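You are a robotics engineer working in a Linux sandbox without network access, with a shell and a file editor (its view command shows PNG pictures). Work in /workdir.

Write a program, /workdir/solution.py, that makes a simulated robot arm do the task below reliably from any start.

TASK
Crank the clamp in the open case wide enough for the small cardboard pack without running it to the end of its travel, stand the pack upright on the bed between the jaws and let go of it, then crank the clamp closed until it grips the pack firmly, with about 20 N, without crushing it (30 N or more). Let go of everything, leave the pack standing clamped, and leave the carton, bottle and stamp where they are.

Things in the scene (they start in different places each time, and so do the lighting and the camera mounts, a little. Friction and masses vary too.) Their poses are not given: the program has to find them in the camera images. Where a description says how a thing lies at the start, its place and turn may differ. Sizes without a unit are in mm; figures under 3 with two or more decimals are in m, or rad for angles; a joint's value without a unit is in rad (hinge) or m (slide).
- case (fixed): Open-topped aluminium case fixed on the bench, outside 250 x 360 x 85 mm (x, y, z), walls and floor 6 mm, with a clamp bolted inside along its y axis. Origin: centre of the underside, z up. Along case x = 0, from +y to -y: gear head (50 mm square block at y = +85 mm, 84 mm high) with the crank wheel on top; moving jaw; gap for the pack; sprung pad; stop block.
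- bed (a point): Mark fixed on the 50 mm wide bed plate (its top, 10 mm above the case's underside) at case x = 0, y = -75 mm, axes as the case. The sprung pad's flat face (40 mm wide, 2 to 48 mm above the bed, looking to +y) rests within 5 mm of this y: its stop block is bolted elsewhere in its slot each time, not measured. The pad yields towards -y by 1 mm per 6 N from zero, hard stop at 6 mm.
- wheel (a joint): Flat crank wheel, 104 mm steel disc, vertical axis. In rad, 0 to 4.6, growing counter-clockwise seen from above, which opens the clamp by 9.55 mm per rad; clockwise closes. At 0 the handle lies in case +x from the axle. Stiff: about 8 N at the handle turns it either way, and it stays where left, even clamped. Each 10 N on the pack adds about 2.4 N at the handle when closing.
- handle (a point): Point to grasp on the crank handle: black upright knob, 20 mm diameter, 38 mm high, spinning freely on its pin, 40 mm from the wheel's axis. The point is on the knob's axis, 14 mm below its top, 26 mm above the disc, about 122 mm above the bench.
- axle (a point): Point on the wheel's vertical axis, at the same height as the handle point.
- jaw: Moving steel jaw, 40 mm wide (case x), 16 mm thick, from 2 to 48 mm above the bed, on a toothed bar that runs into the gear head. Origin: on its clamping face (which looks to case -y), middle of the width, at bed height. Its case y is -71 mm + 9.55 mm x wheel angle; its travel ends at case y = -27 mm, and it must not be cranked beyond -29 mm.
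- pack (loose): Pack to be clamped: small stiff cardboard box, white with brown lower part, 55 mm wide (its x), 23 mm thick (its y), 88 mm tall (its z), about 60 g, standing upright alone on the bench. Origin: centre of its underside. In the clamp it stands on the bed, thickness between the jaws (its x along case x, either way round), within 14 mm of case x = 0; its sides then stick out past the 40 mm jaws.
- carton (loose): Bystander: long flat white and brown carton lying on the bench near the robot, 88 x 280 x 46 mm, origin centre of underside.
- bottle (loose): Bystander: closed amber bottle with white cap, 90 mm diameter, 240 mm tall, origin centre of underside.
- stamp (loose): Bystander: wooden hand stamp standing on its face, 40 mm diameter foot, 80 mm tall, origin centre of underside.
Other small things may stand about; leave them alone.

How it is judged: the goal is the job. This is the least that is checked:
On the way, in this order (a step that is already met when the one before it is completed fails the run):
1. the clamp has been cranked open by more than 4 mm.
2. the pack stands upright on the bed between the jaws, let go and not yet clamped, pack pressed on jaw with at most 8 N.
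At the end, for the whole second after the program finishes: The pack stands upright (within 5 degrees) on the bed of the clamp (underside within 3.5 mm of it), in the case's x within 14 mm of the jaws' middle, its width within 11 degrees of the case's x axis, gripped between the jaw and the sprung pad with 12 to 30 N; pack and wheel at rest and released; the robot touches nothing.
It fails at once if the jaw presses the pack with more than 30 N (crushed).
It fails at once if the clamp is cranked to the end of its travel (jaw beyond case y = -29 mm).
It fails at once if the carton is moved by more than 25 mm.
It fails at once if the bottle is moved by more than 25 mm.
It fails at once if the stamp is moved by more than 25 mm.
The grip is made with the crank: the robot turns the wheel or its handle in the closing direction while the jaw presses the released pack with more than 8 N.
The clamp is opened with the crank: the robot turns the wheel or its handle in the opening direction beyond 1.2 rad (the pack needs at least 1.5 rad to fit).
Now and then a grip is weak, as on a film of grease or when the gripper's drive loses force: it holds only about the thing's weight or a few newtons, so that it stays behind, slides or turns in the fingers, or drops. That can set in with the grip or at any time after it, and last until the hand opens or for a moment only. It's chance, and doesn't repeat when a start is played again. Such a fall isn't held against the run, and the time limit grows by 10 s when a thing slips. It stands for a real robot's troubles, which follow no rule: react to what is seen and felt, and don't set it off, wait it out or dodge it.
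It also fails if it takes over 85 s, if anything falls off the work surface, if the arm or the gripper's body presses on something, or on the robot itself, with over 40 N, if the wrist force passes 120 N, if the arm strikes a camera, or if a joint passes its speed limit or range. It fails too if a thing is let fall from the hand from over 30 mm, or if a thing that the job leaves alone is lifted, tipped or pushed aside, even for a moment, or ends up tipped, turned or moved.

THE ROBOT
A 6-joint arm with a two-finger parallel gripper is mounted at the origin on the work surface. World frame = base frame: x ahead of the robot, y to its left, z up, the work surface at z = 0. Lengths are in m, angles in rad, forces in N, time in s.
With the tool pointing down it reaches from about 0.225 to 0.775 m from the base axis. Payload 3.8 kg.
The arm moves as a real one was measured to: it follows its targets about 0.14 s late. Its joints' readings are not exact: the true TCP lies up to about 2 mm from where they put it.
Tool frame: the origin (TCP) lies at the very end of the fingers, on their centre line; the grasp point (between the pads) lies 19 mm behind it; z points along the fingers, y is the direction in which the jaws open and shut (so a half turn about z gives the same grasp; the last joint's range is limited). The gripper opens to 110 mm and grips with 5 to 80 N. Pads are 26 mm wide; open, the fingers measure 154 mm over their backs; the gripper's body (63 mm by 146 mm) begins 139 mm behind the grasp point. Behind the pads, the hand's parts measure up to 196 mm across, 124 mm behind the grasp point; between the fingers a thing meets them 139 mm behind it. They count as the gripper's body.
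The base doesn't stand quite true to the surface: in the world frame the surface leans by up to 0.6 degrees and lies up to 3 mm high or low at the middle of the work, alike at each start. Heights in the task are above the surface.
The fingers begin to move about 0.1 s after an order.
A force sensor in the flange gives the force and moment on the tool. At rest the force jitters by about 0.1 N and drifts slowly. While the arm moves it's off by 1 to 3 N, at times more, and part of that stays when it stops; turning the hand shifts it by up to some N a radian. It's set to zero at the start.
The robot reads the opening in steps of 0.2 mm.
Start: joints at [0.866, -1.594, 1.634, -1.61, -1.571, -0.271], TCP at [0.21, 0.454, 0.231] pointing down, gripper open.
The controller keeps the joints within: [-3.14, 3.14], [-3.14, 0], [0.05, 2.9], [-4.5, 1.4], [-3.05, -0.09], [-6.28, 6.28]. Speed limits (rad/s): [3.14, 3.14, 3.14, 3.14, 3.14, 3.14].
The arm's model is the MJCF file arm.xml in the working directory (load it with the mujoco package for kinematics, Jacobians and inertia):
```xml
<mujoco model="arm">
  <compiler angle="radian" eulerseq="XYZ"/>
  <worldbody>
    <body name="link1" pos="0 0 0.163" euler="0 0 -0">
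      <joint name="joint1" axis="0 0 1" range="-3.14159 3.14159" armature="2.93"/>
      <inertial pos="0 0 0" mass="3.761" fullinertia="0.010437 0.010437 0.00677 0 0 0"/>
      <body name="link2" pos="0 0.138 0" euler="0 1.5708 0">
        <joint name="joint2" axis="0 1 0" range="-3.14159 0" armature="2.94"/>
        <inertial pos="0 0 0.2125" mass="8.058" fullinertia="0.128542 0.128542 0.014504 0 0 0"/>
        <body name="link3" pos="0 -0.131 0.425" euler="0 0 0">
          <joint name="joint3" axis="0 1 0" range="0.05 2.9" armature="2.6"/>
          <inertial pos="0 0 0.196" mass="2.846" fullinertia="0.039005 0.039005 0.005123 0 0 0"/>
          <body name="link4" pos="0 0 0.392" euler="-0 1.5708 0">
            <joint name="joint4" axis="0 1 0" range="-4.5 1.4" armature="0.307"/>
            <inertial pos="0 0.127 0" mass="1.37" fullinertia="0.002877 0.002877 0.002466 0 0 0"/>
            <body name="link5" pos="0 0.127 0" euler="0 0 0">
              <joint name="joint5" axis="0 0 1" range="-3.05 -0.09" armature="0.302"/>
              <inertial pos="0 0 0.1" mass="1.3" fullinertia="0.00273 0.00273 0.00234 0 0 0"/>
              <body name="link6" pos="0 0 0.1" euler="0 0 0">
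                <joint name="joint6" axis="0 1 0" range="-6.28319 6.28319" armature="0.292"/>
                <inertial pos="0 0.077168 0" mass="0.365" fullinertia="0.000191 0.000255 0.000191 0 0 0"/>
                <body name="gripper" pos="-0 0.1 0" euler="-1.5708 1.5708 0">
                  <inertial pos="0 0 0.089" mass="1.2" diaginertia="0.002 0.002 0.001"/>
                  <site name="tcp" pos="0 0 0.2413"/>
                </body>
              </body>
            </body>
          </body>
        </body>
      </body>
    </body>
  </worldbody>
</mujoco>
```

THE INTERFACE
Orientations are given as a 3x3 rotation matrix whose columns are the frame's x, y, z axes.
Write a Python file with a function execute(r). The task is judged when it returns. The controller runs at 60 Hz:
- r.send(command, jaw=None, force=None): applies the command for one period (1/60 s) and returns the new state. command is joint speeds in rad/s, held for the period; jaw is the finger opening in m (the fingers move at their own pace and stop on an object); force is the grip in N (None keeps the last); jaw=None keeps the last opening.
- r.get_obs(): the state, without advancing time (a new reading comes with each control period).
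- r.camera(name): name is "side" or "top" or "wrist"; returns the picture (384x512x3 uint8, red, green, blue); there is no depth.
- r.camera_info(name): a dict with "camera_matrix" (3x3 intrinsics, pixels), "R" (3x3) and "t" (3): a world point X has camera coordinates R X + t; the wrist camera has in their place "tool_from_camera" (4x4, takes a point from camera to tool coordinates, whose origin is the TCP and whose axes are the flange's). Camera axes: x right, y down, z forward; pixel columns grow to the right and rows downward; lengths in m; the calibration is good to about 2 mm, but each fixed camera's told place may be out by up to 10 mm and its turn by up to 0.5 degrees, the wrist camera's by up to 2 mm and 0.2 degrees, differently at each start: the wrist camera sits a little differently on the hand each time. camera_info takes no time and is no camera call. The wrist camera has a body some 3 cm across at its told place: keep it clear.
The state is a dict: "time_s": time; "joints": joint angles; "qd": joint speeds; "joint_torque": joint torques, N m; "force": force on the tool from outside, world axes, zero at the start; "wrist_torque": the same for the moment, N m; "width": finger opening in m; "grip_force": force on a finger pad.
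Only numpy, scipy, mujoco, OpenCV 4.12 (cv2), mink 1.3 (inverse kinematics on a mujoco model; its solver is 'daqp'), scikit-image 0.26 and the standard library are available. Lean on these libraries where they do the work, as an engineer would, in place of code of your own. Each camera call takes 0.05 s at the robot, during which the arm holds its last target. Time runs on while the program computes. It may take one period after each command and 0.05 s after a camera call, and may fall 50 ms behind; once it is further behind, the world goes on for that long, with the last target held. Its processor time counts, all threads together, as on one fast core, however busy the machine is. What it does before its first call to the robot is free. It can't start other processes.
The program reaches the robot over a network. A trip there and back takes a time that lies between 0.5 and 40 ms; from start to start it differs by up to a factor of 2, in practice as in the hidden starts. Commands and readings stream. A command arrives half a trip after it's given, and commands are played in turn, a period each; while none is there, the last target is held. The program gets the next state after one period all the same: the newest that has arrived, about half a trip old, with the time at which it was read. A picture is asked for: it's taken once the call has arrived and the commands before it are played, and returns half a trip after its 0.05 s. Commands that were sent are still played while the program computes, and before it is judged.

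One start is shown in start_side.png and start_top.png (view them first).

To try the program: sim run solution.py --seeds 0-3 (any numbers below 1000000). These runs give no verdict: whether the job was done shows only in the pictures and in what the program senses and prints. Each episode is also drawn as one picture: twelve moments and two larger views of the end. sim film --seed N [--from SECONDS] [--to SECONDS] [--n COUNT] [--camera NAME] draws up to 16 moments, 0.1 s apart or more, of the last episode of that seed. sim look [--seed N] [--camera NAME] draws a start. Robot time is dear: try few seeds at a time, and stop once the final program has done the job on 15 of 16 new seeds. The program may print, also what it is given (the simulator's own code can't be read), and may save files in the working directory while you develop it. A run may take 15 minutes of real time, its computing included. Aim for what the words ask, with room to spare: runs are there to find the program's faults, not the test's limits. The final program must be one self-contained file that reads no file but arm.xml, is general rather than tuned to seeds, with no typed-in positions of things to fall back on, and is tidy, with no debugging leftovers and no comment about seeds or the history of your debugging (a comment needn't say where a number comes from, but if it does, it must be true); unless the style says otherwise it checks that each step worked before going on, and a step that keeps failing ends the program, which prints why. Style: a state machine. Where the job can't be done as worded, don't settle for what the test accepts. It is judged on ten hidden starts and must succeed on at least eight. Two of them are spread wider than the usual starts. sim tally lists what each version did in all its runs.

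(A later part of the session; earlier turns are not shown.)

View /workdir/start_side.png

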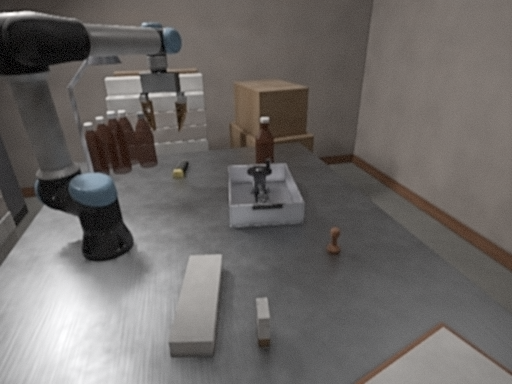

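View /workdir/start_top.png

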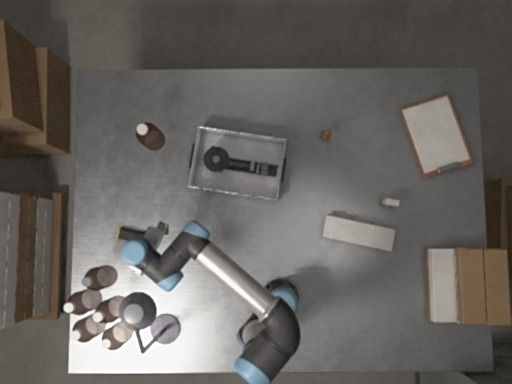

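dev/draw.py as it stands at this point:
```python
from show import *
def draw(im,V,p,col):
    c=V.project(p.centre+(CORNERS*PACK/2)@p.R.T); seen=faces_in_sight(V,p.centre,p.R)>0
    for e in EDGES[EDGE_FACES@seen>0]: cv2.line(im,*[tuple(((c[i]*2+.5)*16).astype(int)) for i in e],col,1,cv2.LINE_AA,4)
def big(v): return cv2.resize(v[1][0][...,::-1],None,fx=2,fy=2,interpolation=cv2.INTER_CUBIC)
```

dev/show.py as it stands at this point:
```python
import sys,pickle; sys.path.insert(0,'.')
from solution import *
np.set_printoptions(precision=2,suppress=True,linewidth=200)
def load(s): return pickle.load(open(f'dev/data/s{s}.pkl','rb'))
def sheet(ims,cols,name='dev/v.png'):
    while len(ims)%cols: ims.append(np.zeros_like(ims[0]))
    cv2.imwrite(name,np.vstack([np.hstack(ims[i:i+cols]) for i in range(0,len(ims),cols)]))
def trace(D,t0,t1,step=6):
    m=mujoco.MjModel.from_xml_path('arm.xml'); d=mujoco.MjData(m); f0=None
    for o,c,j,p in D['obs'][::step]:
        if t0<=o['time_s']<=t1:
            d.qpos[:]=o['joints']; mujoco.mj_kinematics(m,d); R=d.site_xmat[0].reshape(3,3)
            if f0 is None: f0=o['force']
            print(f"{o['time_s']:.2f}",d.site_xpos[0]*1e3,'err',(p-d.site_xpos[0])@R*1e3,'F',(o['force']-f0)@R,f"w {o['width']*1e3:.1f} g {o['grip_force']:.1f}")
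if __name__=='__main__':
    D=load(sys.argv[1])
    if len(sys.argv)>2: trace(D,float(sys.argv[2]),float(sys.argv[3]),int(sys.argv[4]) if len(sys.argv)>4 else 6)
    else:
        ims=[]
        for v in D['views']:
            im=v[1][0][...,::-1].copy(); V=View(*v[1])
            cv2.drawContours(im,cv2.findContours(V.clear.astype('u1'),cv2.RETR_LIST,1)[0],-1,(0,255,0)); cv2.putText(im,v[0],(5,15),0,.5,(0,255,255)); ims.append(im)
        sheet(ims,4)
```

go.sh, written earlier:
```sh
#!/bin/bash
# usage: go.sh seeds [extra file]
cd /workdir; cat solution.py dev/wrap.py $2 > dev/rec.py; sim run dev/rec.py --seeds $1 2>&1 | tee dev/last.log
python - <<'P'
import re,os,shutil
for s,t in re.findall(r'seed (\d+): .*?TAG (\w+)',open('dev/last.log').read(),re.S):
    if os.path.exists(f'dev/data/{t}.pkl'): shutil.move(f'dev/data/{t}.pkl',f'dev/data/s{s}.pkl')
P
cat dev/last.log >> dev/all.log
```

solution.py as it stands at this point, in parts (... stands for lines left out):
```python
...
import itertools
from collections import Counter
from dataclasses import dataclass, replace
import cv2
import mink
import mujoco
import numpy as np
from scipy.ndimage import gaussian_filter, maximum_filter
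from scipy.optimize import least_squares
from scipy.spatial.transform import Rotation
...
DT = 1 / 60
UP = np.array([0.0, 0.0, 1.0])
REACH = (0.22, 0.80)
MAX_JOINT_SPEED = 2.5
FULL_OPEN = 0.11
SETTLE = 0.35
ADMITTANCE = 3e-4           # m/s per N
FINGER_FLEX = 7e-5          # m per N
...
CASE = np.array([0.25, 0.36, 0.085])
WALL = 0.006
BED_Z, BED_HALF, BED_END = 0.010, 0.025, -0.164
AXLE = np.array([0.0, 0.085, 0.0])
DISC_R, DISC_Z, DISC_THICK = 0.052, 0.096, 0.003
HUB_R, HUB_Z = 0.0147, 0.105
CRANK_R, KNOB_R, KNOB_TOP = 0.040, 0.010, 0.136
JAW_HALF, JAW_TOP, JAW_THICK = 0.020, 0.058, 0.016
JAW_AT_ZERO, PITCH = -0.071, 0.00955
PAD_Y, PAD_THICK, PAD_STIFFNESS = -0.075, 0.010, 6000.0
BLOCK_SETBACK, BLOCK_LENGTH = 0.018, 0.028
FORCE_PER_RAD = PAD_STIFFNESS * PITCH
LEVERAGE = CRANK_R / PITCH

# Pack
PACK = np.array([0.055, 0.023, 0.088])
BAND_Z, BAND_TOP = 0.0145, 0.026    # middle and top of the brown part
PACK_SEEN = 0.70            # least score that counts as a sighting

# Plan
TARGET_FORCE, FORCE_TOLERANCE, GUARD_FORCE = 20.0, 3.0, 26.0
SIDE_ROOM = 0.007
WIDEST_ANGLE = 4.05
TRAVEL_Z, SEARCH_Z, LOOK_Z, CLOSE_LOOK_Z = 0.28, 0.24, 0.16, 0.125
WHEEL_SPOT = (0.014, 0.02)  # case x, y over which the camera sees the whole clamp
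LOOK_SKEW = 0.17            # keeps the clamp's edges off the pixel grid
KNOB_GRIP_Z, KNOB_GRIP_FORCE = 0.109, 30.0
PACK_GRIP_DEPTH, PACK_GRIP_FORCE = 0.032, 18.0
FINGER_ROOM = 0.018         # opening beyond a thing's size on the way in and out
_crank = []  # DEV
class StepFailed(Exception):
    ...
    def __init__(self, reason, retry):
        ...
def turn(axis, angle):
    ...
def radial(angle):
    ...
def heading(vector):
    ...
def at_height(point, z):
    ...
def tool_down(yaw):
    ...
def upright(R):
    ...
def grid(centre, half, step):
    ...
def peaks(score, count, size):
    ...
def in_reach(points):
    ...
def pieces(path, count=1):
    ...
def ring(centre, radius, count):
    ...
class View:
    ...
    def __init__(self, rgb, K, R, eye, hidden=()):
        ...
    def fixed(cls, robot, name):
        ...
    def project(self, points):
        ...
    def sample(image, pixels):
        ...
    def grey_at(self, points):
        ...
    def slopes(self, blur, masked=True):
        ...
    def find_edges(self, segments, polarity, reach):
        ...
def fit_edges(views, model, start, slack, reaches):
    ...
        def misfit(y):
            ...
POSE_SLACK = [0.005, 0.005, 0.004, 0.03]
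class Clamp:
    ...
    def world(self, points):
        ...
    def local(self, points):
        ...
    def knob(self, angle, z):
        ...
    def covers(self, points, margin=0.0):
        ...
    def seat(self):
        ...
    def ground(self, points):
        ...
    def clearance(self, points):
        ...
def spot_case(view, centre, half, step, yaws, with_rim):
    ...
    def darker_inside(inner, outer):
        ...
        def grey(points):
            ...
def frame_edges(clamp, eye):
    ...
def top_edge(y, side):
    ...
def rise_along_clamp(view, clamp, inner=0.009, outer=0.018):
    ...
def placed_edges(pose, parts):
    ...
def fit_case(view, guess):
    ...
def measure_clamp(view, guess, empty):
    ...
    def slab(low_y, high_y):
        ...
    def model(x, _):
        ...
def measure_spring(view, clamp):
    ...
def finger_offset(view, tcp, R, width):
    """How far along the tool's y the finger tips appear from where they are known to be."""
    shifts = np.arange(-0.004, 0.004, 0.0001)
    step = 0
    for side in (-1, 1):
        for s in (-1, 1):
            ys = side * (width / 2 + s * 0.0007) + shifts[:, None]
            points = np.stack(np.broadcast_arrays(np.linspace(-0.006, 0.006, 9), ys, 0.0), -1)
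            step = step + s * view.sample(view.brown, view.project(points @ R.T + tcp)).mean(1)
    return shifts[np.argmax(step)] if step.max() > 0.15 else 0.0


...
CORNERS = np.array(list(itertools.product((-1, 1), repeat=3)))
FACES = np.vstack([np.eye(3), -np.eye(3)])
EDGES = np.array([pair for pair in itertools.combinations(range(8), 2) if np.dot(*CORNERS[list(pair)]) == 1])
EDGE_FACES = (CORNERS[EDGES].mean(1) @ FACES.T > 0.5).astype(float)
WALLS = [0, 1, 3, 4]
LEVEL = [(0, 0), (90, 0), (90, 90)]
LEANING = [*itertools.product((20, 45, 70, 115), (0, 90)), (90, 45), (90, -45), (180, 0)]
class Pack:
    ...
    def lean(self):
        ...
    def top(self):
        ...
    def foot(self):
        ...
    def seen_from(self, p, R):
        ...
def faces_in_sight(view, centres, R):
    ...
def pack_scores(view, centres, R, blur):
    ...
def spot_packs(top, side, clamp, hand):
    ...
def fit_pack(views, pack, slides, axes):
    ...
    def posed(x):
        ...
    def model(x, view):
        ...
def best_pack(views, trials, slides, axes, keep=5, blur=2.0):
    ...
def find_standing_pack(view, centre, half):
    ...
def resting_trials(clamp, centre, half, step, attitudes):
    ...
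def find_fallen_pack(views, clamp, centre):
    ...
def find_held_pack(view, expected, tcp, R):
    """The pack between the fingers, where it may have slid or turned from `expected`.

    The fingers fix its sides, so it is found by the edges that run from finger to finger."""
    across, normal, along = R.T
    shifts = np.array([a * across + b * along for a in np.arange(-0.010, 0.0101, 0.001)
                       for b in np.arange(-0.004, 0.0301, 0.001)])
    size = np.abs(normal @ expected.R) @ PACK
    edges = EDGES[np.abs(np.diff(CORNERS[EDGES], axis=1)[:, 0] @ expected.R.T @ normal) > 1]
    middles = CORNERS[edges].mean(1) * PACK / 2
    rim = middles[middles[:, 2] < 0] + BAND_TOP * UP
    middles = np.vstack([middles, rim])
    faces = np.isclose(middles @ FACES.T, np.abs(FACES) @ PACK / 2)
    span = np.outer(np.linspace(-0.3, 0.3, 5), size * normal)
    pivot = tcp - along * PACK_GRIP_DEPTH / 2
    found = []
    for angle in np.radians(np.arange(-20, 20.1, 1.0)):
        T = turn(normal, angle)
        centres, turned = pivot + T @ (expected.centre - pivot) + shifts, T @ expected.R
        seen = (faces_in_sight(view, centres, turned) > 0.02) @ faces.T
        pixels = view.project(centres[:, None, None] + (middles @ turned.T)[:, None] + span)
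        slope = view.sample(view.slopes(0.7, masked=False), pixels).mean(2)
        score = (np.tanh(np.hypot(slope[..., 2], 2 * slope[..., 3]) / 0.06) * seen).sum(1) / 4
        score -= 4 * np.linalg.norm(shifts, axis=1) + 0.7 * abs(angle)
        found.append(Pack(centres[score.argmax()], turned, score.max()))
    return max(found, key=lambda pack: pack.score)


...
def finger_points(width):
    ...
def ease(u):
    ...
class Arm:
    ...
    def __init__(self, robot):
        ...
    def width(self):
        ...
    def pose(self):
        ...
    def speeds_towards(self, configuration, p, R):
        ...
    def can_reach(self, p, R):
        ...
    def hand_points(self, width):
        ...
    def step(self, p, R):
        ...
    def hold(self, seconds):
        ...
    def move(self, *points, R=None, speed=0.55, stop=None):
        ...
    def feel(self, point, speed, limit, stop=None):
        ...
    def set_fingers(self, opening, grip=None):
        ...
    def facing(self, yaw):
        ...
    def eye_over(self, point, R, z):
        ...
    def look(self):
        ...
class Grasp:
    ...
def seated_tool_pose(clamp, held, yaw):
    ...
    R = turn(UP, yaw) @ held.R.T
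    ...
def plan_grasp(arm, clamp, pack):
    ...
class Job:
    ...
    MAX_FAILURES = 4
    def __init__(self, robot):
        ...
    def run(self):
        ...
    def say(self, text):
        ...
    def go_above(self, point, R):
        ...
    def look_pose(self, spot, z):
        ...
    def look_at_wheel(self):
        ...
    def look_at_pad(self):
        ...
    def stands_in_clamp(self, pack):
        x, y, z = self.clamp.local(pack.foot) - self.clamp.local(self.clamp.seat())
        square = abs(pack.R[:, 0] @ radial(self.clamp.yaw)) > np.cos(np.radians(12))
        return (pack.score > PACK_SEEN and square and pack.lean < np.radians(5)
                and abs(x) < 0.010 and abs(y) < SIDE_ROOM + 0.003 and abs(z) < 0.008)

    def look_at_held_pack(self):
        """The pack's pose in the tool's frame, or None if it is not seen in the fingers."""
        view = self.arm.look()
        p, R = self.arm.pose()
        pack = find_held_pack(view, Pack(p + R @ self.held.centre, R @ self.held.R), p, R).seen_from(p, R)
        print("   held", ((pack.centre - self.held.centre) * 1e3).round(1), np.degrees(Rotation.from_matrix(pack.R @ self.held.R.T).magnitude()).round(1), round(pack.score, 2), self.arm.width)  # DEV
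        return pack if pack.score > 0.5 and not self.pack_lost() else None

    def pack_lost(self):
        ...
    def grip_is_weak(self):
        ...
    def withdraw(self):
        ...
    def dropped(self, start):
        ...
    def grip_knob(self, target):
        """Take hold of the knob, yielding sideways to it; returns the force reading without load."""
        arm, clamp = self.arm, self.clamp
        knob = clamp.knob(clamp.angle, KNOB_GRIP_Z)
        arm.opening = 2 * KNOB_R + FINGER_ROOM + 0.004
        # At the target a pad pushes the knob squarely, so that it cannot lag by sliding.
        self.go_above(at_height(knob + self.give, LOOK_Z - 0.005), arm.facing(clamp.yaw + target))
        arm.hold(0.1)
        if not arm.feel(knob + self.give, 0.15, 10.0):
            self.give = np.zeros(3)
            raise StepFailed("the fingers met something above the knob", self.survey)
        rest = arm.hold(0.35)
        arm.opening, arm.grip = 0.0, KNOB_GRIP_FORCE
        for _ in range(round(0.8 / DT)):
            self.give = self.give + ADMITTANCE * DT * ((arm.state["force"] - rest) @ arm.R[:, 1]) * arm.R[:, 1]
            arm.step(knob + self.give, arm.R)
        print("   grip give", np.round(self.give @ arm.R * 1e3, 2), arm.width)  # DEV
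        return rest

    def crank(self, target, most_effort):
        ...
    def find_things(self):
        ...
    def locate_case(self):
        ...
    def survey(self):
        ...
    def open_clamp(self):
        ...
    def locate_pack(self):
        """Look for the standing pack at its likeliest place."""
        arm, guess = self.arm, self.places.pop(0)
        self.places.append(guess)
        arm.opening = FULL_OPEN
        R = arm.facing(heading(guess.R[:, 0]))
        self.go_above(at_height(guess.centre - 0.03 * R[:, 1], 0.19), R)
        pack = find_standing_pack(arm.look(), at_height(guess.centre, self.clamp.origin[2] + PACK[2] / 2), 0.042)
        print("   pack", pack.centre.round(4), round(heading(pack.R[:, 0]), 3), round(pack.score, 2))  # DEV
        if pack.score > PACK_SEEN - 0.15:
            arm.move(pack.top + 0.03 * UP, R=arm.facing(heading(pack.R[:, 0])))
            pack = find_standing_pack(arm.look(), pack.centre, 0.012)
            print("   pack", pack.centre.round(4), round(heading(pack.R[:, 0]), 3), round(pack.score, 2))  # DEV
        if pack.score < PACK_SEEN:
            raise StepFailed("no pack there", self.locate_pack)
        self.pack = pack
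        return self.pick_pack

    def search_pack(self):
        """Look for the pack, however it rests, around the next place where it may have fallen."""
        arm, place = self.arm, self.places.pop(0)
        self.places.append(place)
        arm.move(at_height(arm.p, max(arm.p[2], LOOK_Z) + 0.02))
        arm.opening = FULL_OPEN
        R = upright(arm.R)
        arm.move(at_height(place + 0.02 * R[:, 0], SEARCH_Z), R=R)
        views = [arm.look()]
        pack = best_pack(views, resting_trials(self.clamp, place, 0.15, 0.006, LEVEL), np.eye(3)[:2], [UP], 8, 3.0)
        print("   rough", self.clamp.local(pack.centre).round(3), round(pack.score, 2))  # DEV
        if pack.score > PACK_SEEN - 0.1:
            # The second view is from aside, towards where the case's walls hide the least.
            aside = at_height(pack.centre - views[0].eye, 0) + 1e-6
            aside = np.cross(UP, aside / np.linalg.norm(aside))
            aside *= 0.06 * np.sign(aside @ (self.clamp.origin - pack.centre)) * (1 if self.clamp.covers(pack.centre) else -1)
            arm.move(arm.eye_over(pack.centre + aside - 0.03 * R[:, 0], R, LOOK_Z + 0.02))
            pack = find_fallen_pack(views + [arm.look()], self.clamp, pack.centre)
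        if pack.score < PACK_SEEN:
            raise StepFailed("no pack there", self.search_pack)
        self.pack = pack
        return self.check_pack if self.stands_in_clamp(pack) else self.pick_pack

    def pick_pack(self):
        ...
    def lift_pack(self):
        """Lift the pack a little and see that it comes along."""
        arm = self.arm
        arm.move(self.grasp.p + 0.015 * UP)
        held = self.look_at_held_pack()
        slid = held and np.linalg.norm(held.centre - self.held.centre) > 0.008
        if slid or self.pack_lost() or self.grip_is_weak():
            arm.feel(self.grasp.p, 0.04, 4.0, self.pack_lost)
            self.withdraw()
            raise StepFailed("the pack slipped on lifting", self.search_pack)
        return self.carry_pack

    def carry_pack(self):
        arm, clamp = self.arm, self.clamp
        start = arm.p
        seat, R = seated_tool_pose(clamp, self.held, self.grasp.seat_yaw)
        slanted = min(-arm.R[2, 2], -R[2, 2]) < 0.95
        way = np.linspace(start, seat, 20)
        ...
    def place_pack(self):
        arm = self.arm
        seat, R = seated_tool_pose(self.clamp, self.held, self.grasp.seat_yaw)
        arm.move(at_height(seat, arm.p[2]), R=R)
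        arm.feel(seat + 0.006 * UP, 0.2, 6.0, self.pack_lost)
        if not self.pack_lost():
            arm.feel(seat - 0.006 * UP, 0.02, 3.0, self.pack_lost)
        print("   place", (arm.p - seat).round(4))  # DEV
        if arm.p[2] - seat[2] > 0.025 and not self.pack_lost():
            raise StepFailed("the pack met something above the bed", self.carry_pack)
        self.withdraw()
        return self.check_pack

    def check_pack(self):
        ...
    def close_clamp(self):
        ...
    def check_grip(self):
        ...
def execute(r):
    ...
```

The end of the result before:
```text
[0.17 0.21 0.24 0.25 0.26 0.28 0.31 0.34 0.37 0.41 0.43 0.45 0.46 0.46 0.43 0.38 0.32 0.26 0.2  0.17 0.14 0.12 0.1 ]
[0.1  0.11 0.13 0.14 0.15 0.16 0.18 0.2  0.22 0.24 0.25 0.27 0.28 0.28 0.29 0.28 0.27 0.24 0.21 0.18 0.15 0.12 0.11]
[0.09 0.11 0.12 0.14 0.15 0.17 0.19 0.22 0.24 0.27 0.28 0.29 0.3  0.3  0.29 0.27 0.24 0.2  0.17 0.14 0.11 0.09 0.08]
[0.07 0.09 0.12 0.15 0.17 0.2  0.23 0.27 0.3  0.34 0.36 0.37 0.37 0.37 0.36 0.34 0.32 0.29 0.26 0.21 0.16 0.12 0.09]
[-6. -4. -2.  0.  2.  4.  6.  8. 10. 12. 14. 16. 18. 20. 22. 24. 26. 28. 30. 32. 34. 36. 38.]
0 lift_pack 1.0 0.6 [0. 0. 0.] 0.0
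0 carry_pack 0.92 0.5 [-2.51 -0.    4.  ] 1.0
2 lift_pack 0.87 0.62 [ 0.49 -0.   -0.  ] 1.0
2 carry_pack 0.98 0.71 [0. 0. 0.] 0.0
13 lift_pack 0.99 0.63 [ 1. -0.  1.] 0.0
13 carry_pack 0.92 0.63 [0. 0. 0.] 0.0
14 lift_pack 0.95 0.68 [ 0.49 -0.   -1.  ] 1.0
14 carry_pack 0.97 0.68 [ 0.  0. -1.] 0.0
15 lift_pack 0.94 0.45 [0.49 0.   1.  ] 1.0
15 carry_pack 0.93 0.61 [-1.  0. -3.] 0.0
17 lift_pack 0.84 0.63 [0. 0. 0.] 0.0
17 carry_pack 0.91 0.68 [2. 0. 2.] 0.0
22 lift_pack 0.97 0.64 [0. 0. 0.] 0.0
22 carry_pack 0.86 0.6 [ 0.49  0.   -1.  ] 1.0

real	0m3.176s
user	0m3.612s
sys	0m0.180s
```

```bash
cd /workdir; python - <<'E'
exec(open('dev/ed.py').read())
sub("        score -= 4 * np.linalg.norm(shifts, axis=1) + 0.7 * abs(angle)\n","        score -= np.linalg.norm(shifts * [15, 15, 2], axis=1) + 0.7 * abs(angle)    # it slips mostly downwards\n")
sub("slope[..., 3]) / 0.06)","slope[..., 3]) / 0.1)")
save()
E
cat > dev/held2.py <<'E'
import sys; sys.path.insert(0,'dev')
from draw import *
for s in sys.argv[1:]:
    for v in load(s)['views']:
        if v[0] in('lift_pack','carry_pack'):
            V=View(*v[1]); p,R=v[3]; h=Pack(**v[5]); e=Pack(p+R@h.centre,R@h.R); out=[]
            for dz,a in ((0,0),(.015,0),(.008,.14),(0,-.14)):
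                T=turn(R[:,1],a); pv=p-R[:,2]*.016
                f=find_held_pack(V,Pack(pv+T@(e.centre+dz*UP-pv),T@e.R),p,R); d=(f.centre-e.centre)@R*1e3
                out.append(f"{d[0]:5.1f} {d[2]:5.1f} {np.degrees(Rotation.from_matrix(f.R@e.R.T).magnitude()):4.0f} {f.score:.2f}")
            print(f"{s:3}",v[0][:4],' | '.join(out))
E
python dev/held2.py 0 2 13 14 15 17 22
```

```text
0   lift   0.0   0.0    0 0.98 |   0.0   0.0    0 0.95 |   0.0  -0.0    0 0.86 |  -0.0  -0.0    0 0.88
0   carr   0.5  10.0    3 0.85 |  -0.3   6.0    3 0.83 |   0.1   8.0    3 0.82 |   0.5  10.0    3 0.76
2   lift   0.0   0.0    0 0.78 |   0.8   2.0    1 0.76 |   0.4  -0.0    1 0.69 |   0.5   2.0    1 0.70
2   carr   0.0   0.0    0 0.93 |   0.0   0.0    0 0.90 |  -0.9  10.8    9 0.86 |  -0.0  -0.0    0 0.83
13  lift   1.0   2.0    0 0.95 |   1.0   2.0    0 0.93 |   1.0   2.0    0 0.84 |   0.5   2.0    1 0.86
13  carr   0.0   0.0    0 0.80 |   0.0  -1.0    0 0.78 |  -2.6  15.8    7 0.84 |  -0.0  -0.0    0 0.71
14  lift   0.5  -1.0    1 0.85 |   0.2  -2.0    1 0.81 |   0.4  -1.0    1 0.75 |   0.5  -1.0    1 0.75
14  carr   0.0  -1.0    0 0.90 |   0.0  -1.0    0 0.87 |   0.0  -1.0    0 0.79 |  -0.0  -1.0    0 0.80
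15  lift   0.5   1.0    1 0.87 |   0.2  -0.0    1 0.85 |  -2.6 -12.2    7 0.79 |   0.5   1.0    1 0.77
15  carr  -0.5  -3.0    1 0.83 |  -1.0  -3.0    0 0.80 |  -0.6  -3.0    1 0.73 |  -0.5  -3.0    1 0.73
17  lift   0.5  -1.0    1 0.70 |  -2.1  -8.0    4 0.67 |  -0.9  -8.1    6 0.70 |   0.5  -1.0    1 0.61
17  carr  -0.0  -2.0    0 0.82 |   0.0  -2.0    0 0.80 |  -1.6 -11.2    7 0.78 |   0.5  -0.0    1 0.73
22  lift   0.0   0.0    0 0.89 |   0.0   0.0    0 0.86 |   0.4  -1.0    1 0.79 |  -0.0  -0.0    0 0.79
22  carr   0.0   0.0    0 0.77 |   0.0   0.0    0 0.74 |  -0.9  -8.1    6 0.70 |  -3.9  -1.3    8 0.72
```

```bash
cd /workdir; python - <<'E'
exec(open('dev/ed.py').read())
rep("        arm.opening, arm.grip = 0.0, KNOB_GRIP_FORCE\n","            self.give = self.give + ADM",'''        arm.grip = KNOB_GRIP_FORCE
        for t in np.arange(0, 1.4, DT):
            arm.opening = np.interp(t, (0, 0.9, 1.0), (2 * KNOB_R + 0.010, 2 * KNOB_R - 0.006, 0))
''')
sub("arm.feel(seat + 0.006 * UP, 0.2, 6.0, self.pack_lost)","arm.feel(seat + 0.004 * UP, 0.15, 6.0, self.pack_lost)")
sub("arm.feel(seat - 0.006 * UP, 0.02, 3.0, self.pack_lost)","arm.feel(seat - 0.005 * UP, 0.008, 2.5, self.pack_lost)")
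sub("return (pack.score > PACK_SEEN and square","return (pack.score > PACK_GLIMPSED and square")
sub("PACK_SEEN = 0.70            # least score that counts as a sighting\n","PACK_SEEN = 0.70            # least score that counts as a sighting\nPACK_GLIMPSED = 0.45        # the same where it is partly hidden, or worth a second look\n")
sub("pack.score > PACK_SEEN - 0.15","pack.score > PACK_GLIMPSED")
sub("pack.score > PACK_SEEN - 0.1:","pack.score > PACK_GLIMPSED:")
sub("pack if pack.score > 0.5 and","pack if pack.score > PACK_GLIMPSED and")
sub("np.arange(-0.004, 0.004, 0.0001)","np.arange(-0.005, 0.005, 0.0001)")
save()
E
cat > dev/drop.py <<'E'

# ---- development test: lose the pack on purpose at a set time into the carry
import os as _os
_DROP={0:0.55,1:0.85,2:1.05,3:1.9}
_send=_Rec.send; _st={}
def _send2(s,c,jaw=None,force=None):
    t=s.o['time_s']
    if _lines and _lines[-1][1]=='carry_pack' and 't' not in _st:
        k=int(_hl.md5(s.r.camera_info('top')['t'].tobytes()).hexdigest()[:4],16)%len(_WHEN); _st['t']=t+_WHEN[k]; print('   DROP after',_WHEN[k])
    if 't' in _st and _st['t']<t<_st['t']+0.3: jaw=0.0245
    return _send(s,c,jaw,force)
_Rec.send=_send2
E
(echo '_WHEN=[0.35,0.7,0.9]'; cat dev/drop.py) > dev/drop1.py; dev/go.sh 4,6,7,8 dev/drop1.py | grep -v "case fit\|clamp fit\|grip give"
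```

```text
seed 4: ran (37.32 s, 6.98 s of it while the program computed)
  peaks (forces smoothed over 0.04 s; joint_speed as a share of its limit): {'wrist_N': 10.35, 'joint_speed': 0.43}
  printed:
    TAG f2ba32
      0.0 s  find_things
       case [0.501 0.087 0.   ] 0.86 [(array([ 0.52, -0.24]), 1.78), (array([ 0.736, -0.2  ]), 1.07), (array([0.112, 0.736]), 0.87), (array([ 0.512, -0.6  ]), 0.85)]
      3.0 s  locate_case
       finger offset 0.0008
      3.5 s  survey
      4.4 s  wheel at 0.70 rad, the jaws will meet the pack at 1.826 rad
      4.4 s  open_clamp
       crank [ 0.696  3.291 -0.002] give [ 0.25 -1.23  0.01] effort 8.7 8.22
     12.1 s  survey
     13.0 s  wheel at 3.31 rad, the jaws will meet the pack at 1.822 rad
     13.0 s  locate_pack
       pack [ 0.5282 -0.2323  0.0392] 2.437 1.1
       pack [ 0.5284 -0.2329  0.0392] 2.415 0.99
     16.1 s  pick_pack
       grasp [ 0.5284 -0.2329  0.0512] [ 0.  0. -1.] 0.023
     17.9 s  lift_pack
       held [-0.5 -0.  -1. ] 1.0 0.87 0.022152
     18.7 s  carry_pack
       DROP after 0.9
     20.4 s  carry_pack failed: the pack fell from the fingers
     20.4 s  search_pack
       rough [ 0.059 -0.04   0.034] 1.15
       fallen [(array([ 0.0588, -0.0402,  0.0335]), 90.0, 1.01), (array([ 0.0501, -0.0336,  0.0374]), 89.2, 1.32)]
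     23.5 s  pick_pack
     23.5 s  pick_pack failed: the pack lies where it cannot be taken and stood up
     23.5 s  search_pack
       rough [ 0.051 -0.034  0.018] 1.19
       fallen [(array([ 0.0616, -0.0377,  0.0335]), 90.0, 0.93), (array([ 0.0529, -0.0357,  0.0365]), 88.2, 1.25)]
     27.7 s  pick_pack
     27.7 s  pick_pack failed: the pack lies where it cannot be taken and stood up
     27.7 s  search_pack
       rough [ 0.059 -0.043  0.034] 1.07
       fallen [(array([ 0.0488, -0.0363,  0.0175]), 90.0, 0.99), (array([ 0.0476, -0.0355,  0.0213]), 91.3, 1.02)]
     32.0 s  pick_pack
     32.0 s  pick_pack failed: the pack lies where it cannot be taken and stood up
     32.0 s  search_pack
       rough [ 0.059 -0.04   0.034] 1.21
       fallen [(array([ 0.0621, -0.0382,  0.0335]), 90.0, 1.04), (array([ 0.0595, -0.0397,  0.0318]), 94.5, 1.11)]
     35.5 s  pick_pack
     35.5 s  pick_pack failed: the pack lies where it cannot be taken and stood up
     35.5 s  giving up: the pack lies where it cannot be taken and stood up
seed 6: ran (51.78 s, 2.52 s of it while the program computed)
  peaks (forces smoothed over 0.04 s; joint_speed as a share of its limit): {'wrist_N': 13.47, 'joint_speed': 0.79}
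  printed:
    TAG fe37cf
      0.0 s  find_things
       case [0.53  0.148 0.   ] 0.81 [(array([ 0.504, -0.32 ]), 1.63), (array([ 0.776, -0.176]), 1.13), (array([ 0.384, -0.4  ]), 0.85), (array([0.104, 0.776]), 0.78)]
      2.9 s  locate_case
       finger offset 0.0006
      3.4 s  survey
      4.3 s  wheel at 0.93 rad, the jaws will meet the pack at 2.109 rad
      4.3 s  open_clamp
       crank [ 0.93   3.575 -0.001] give [ 0.24 -1.6  -0.35] effort 8.72 8.67
     11.9 s  survey
     12.9 s  wheel at 3.60 rad, the jaws will meet the pack at 2.095 rad
     12.9 s  locate_pack
       pack [ 0.5    -0.3134  0.0424] 1.524 1.06
       pack [ 0.5007 -0.3135  0.0424] 1.519 0.91
     16.2 s  pick_pack
       grasp [ 0.5007 -0.3135  0.0544] [ 0.  0. -1.] 0.023
     18.1 s  lift_pack
       held [-0.5  0.  -3. ] 1.0 0.78 0.021939
     18.9 s  carry_pack
       DROP after 0.35
     20.0 s  carry_pack failed: the pack fell from the fingers
     20.0 s  search_pack
       rough [ 0.076 -0.468  0.012] 1.37
       fallen [(array([ 0.0693, -0.4684,  0.0115]), 90.0, 1.42), (array([ 0.0684, -0.4688,  0.0129]), 91.5, 1.42)]
     23.1 s  pick_pack
       grasp [ 0.5901 -0.3107  0.0099] [-0.5  -0.03 -0.87] 0.055
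     26.9 s  lift_pack
       held [ 1.6  0.  -1. ] 3.0 0.91 0.053037
     27.6 s  carry_pack
       held [ 4. -0.  2.] 0.0 0.97 0.053037
     31.4 s  place_pack
       place [-0.      0.     -0.0017]
     36.7 s  check_pack
       in clamp [-0.0025 -0.0569  0.054 ] 0.018 1.05 0.0087
     38.8 s  close_clamp
       crank [3.597 1.753 0.002] give [-2.8   2.27 -1.11] effort 13.26 12.81
     47.0 s  survey
     48.9 s  check_grip
       in clamp [-0.0026 -0.0656  0.054 ] 0.004 0.91 0.00505
     50.3 s  grip 20.2 N (wheel 20.2, pad 21.9, crank 17.4)
     50.3 s  done: the pack stands clamped
seed 7: ran (46.72 s, 2.55 s of it while the program computed)
  peaks (forces smoothed over 0.04 s; joint_speed as a share of its limit): {'wrist_N': 13.44, 'joint_speed': 0.79}
  printed:
    TAG d7caf5
      0.0 s  find_things
       case [0.565 0.114 0.   ] 0.82 [(array([ 0.44, -0.2 ]), 1.77), (array([ 0.528, -0.08 ]), 0.99), (array([ 0.432, -0.072]), 0.95), (array([0.104, 0.752]), 0.92)]
      3.0 s  locate_case
       finger offset 0.0016
      3.5 s  survey
      4.4 s  wheel at 0.50 rad, the jaws will meet the pack at 2.360 rad
      4.4 s  open_clamp
       crank [ 0.501  3.826 -0.003] give [ 0.06 -1.84 -0.53] effort 8.22 8.16
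     12.6 s  survey
     13.6 s  wheel at 3.85 rad, the jaws will meet the pack at 2.362 rad
     13.6 s  locate_pack
       pack [ 0.4314 -0.1947  0.0414] 0.944 1.1
       pack [ 0.4326 -0.1945  0.0414] 0.948 1.1
     16.5 s  pick_pack
       grasp [ 0.4326 -0.1945  0.0534] [ 0.  0. -1.] 0.023
     18.4 s  lift_pack
       held [ 0.5 -0.  -0. ] 1.0 0.72 0.022152
     19.2 s  carry_pack
       DROP after 0.35
     20.4 s  carry_pack failed: the pack fell from the fingers
     20.4 s  search_pack
       rough [-0.071 -0.358  0.044] 1.12
       fallen [(array([-0.0717, -0.358 ,  0.044 ]), 0.0, 1.03), (array([-0.0717, -0.3594,  0.0513]), 3.2, 0.97)]
     23.6 s  pick_pack
       grasp [ 0.4265 -0.218   0.0534] [ 0.  0. -1.] 0.023
     26.4 s  lift_pack
       held [ 0.5 -0.  -1. ] 1.0 0.69 0.022152
     27.1 s  carry_pack
       held [-0.  0. -1.] 0.0 0.75 0.022152
     29.1 s  place_pack
       place [-0.      0.     -0.0009]
     33.1 s  check_pack
       in clamp [ 0.0006 -0.052   0.054 ] -0.048 0.83 0.00845
     34.2 s  close_clamp
       crank [ 3.851  2.012 -0.   ] give [-2.95  1.93 -0.97] effort 13.37 13.05
     42.2 s  survey
     43.9 s  check_grip
       in clamp [ 0.0006 -0.0629  0.054 ] 0.001 0.63 0.00435
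     45.3 s  grip 20.5 N (wheel 20.3, pad 24.6, crank 20.5)
     45.3 s  done: the pack stands clamped
seed 8: ran (40.89 s, 8.27 s of it while the program computed)
  peaks (forces smoothed over 0.04 s; joint_speed as a share of its limit): {'wrist_N': 9.75, 'joint_speed': 0.42}
  printed:
    TAG c70c4f
      0.0 s  find_things
       case [0.567 0.054 0.   ] 0.82 [(array([ 0.464, -0.312]), 1.83), (array([ 0.36 , -0.336]), 1.06), (array([ 0.352, -0.424]), 1.01), (array([0.112, 0.728]), 0.89)]
      3.2 s  locate_case
       finger offset 0.0015
      3.8 s  survey
      4.6 s  wheel at 0.85 rad, the jaws will meet the pack at 1.852 rad
      4.6 s  open_clamp
       crank [ 0.854  3.318 -0.001] give [ 0.26 -0.84 -0.52] effort 8.35 8.12
     12.2 s  survey
     13.1 s  wheel at 3.32 rad, the jaws will meet the pack at 1.839 rad
     13.1 s  locate_pack
       pack [ 0.461  -0.2994  0.0413] 2.838 1.11
       pack [ 0.4614 -0.3004  0.0413] 2.852 1.01
     16.2 s  pick_pack
       grasp [ 0.4614 -0.3004  0.0533] [ 0.  0. -1.] 0.023
     18.1 s  lift_pack
       held [-1.  0. 12.] 0.0 0.85 0.022791
     20.8 s  lift_pack failed: the pack slipped on lifting
     20.8 s  search_pack
       rough [-0.324 -0.436  0.028] 0.79
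       fallen [(array([-0.3428, -0.4479,  0.044 ]), 0.0, 0.48), (array([-0.3332, -0.4429,  0.0245]), 72.0, 0.53)]
     24.3 s  search_pack failed: no pack there
     24.3 s  search_pack
       rough [-0.325 -0.436  0.028] 0.8
       fallen [(array([-0.3416, -0.4472,  0.044 ]), 0.0, 0.51), (array([-0.3337, -0.4441,  0.0225]), 68.4, 0.58)]
     29.0 s  search_pack failed: no pack there
     29.0 s  search_pack
       rough [-0.325 -0.436  0.028] 0.81
       fallen [(array([-0.3418, -0.4475,  0.044 ]), 0.0, 0.51), (array([-0.3145, -0.4318,  0.0537]), 116.4, 0.68)]
     33.8 s  search_pack failed: no pack there
     33.8 s  search_pack
       rough [-0.325 -0.436  0.028] 0.81
       fallen [(array([-0.3422, -0.4476,  0.044 ]), 0.0, 0.52), (array([-0.3156, -0.4342,  0.0426]), 106.9, 0.64)]
     38.5 s  search_pack failed: no pack there
     38.5 s  giving up: no pack there
seed 4 drawn, picture: /workdir/pics/film_15_4.png
seed 6 drawn, picture: /workdir/pics/film_15_6.png
seed 7 drawn, picture: /workdir/pics/film_15_7.png
seed 8 drawn, picture: /workdir/pics/film_15_8.png
4 run
```

```bash
cd /workdir; python - <<'E'
import sys; sys.path.insert(0,'dev')
from show import *
ims=[]
for s in (8,4,6):
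    vs=[v for v in load(s)['views'] if v[0] in('lift_pack','search_pack')]
    ims+=[v[1][0][...,::-1] for v in (vs[:4] if s!=4 else vs[1:5])]
sheet(ims,4)
E
python dev/show.py 8 17.6 20.8 8; sim film --seed 6 --from 23 --to 39 --n 16
```

View /workdir/dev/v.png

```text
17.63 [ 461.33 -300.35   60.18] err [-0.1  -0.05  6.81] F [0. 0. 0.] w 40.9 g 0.0
17.77 [ 461.3  -300.33   54.4 ] err [-0.13 -0.06  1.12] F [0.04 0.68 0.25] w 40.9 g 0.0
17.90 [ 461.38 -300.4    53.43] err [-0.04 -0.01  0.15] F [-0.1  -0.08 -0.39] w 39.4 g 0.0
18.03 [ 461.41 -300.42   53.33] err [-0.   -0.    0.04] F [-0.04  0.2  -0.87] w 22.2 g 18.0
18.17 [ 461.42 -300.42   53.34] err [ 0.01 -0.01 -1.01] F [-0.12  0.19 -0.71] w 22.4 g 13.0
18.30 [ 461.26 -300.29   55.85] err [-0.18 -0.08 -8.88] F [-0.78  0.16  0.87] w 23.0 g 1.6
18.43 [ 461.46 -300.47   64.19] err [ 0.06  0.03 -4.09] F [-0.77 -0.41  0.38] w 22.8 g 1.6
18.57 [ 461.49 -300.49   67.7 ] err [ 0.09  0.04 -0.59] F [-0.48  0.16  0.31] w 22.8 g 1.6
18.70 [ 461.44 -300.44   68.21] err [ 0.04  0.01 -0.08] F [-0.64  0.21  0.71] w 22.8 g 1.6
18.94 [ 461.41 -300.42   68.27] err [ 0.   -0.01 -0.01] F [-0.36  0.15  0.49] w 22.8 g 1.6
19.07 [ 461.42 -300.41   68.27] err [ 0.   -0.01  0.1 ] F [-0.24  0.13  0.56] w 22.8 g 1.6
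19.21 [ 461.44 -300.45   67.95] err [0.04 0.01 1.82] F [ 0.04  0.27 -0.06] w 22.8 g 1.6
19.34 [ 461.47 -300.47   65.72] err [0.07 0.02 4.21] F [-0.58  0.31 -0.81] w 22.8 g 1.6
19.48 [ 461.45 -300.45   61.32] err [0.05 0.01 4.82] F [ 0.12  0.6  -1.17] w 22.8 g 1.6
19.61 [ 461.4  -300.41   56.7 ] err [-0.01 -0.01  3.04] F [ 0.31  1.02 -0.32] w 23.0 g 1.6
19.74 [ 461.38 -300.39   54.05] err [-0.04 -0.02  0.76] F [ 0.44  0.39 -0.64] w 23.0 g 1.6
19.88 [ 461.4  -300.41   53.4 ] err [-0.01 -0.01  0.11] F [ 0.27  0.22 -0.23] w 31.5 g 0.0
20.01 [ 461.41 -300.43   53.3 ] err [-0.    0.    0.02] F [ 0.43 -0.06 -0.48] w 40.5 g 0.0
20.14 [ 461.41 -300.43   53.29] err [ 0.    0.   -0.14] F [ 0.4   0.1  -0.43] w 40.9 g 0.0
20.27 [ 461.28 -300.3    54.62] err [ -0.16  -0.08 -10.2 ] F [ 0.09 -0.32  0.6 ] w 40.9 g 0.0
20.41 [ 461.21 -300.24   67.29] err [ -0.22  -0.1  -22.21] F [ 0.19 -0.56  1.23] w 40.9 g 0.0
20.54 [ 461.59 -300.62   88.83] err [  0.23   0.14 -14.83] F [ 0.41  0.16 -0.49] w 40.9 g 0.0
20.68 [ 461.54 -300.57  103.1 ] err [  0.17   0.09 -12.94] F [-0.55  0.88  1.1 ] w 40.9 g 0.0
picture: /workdir/pics/part_0_6.png
```

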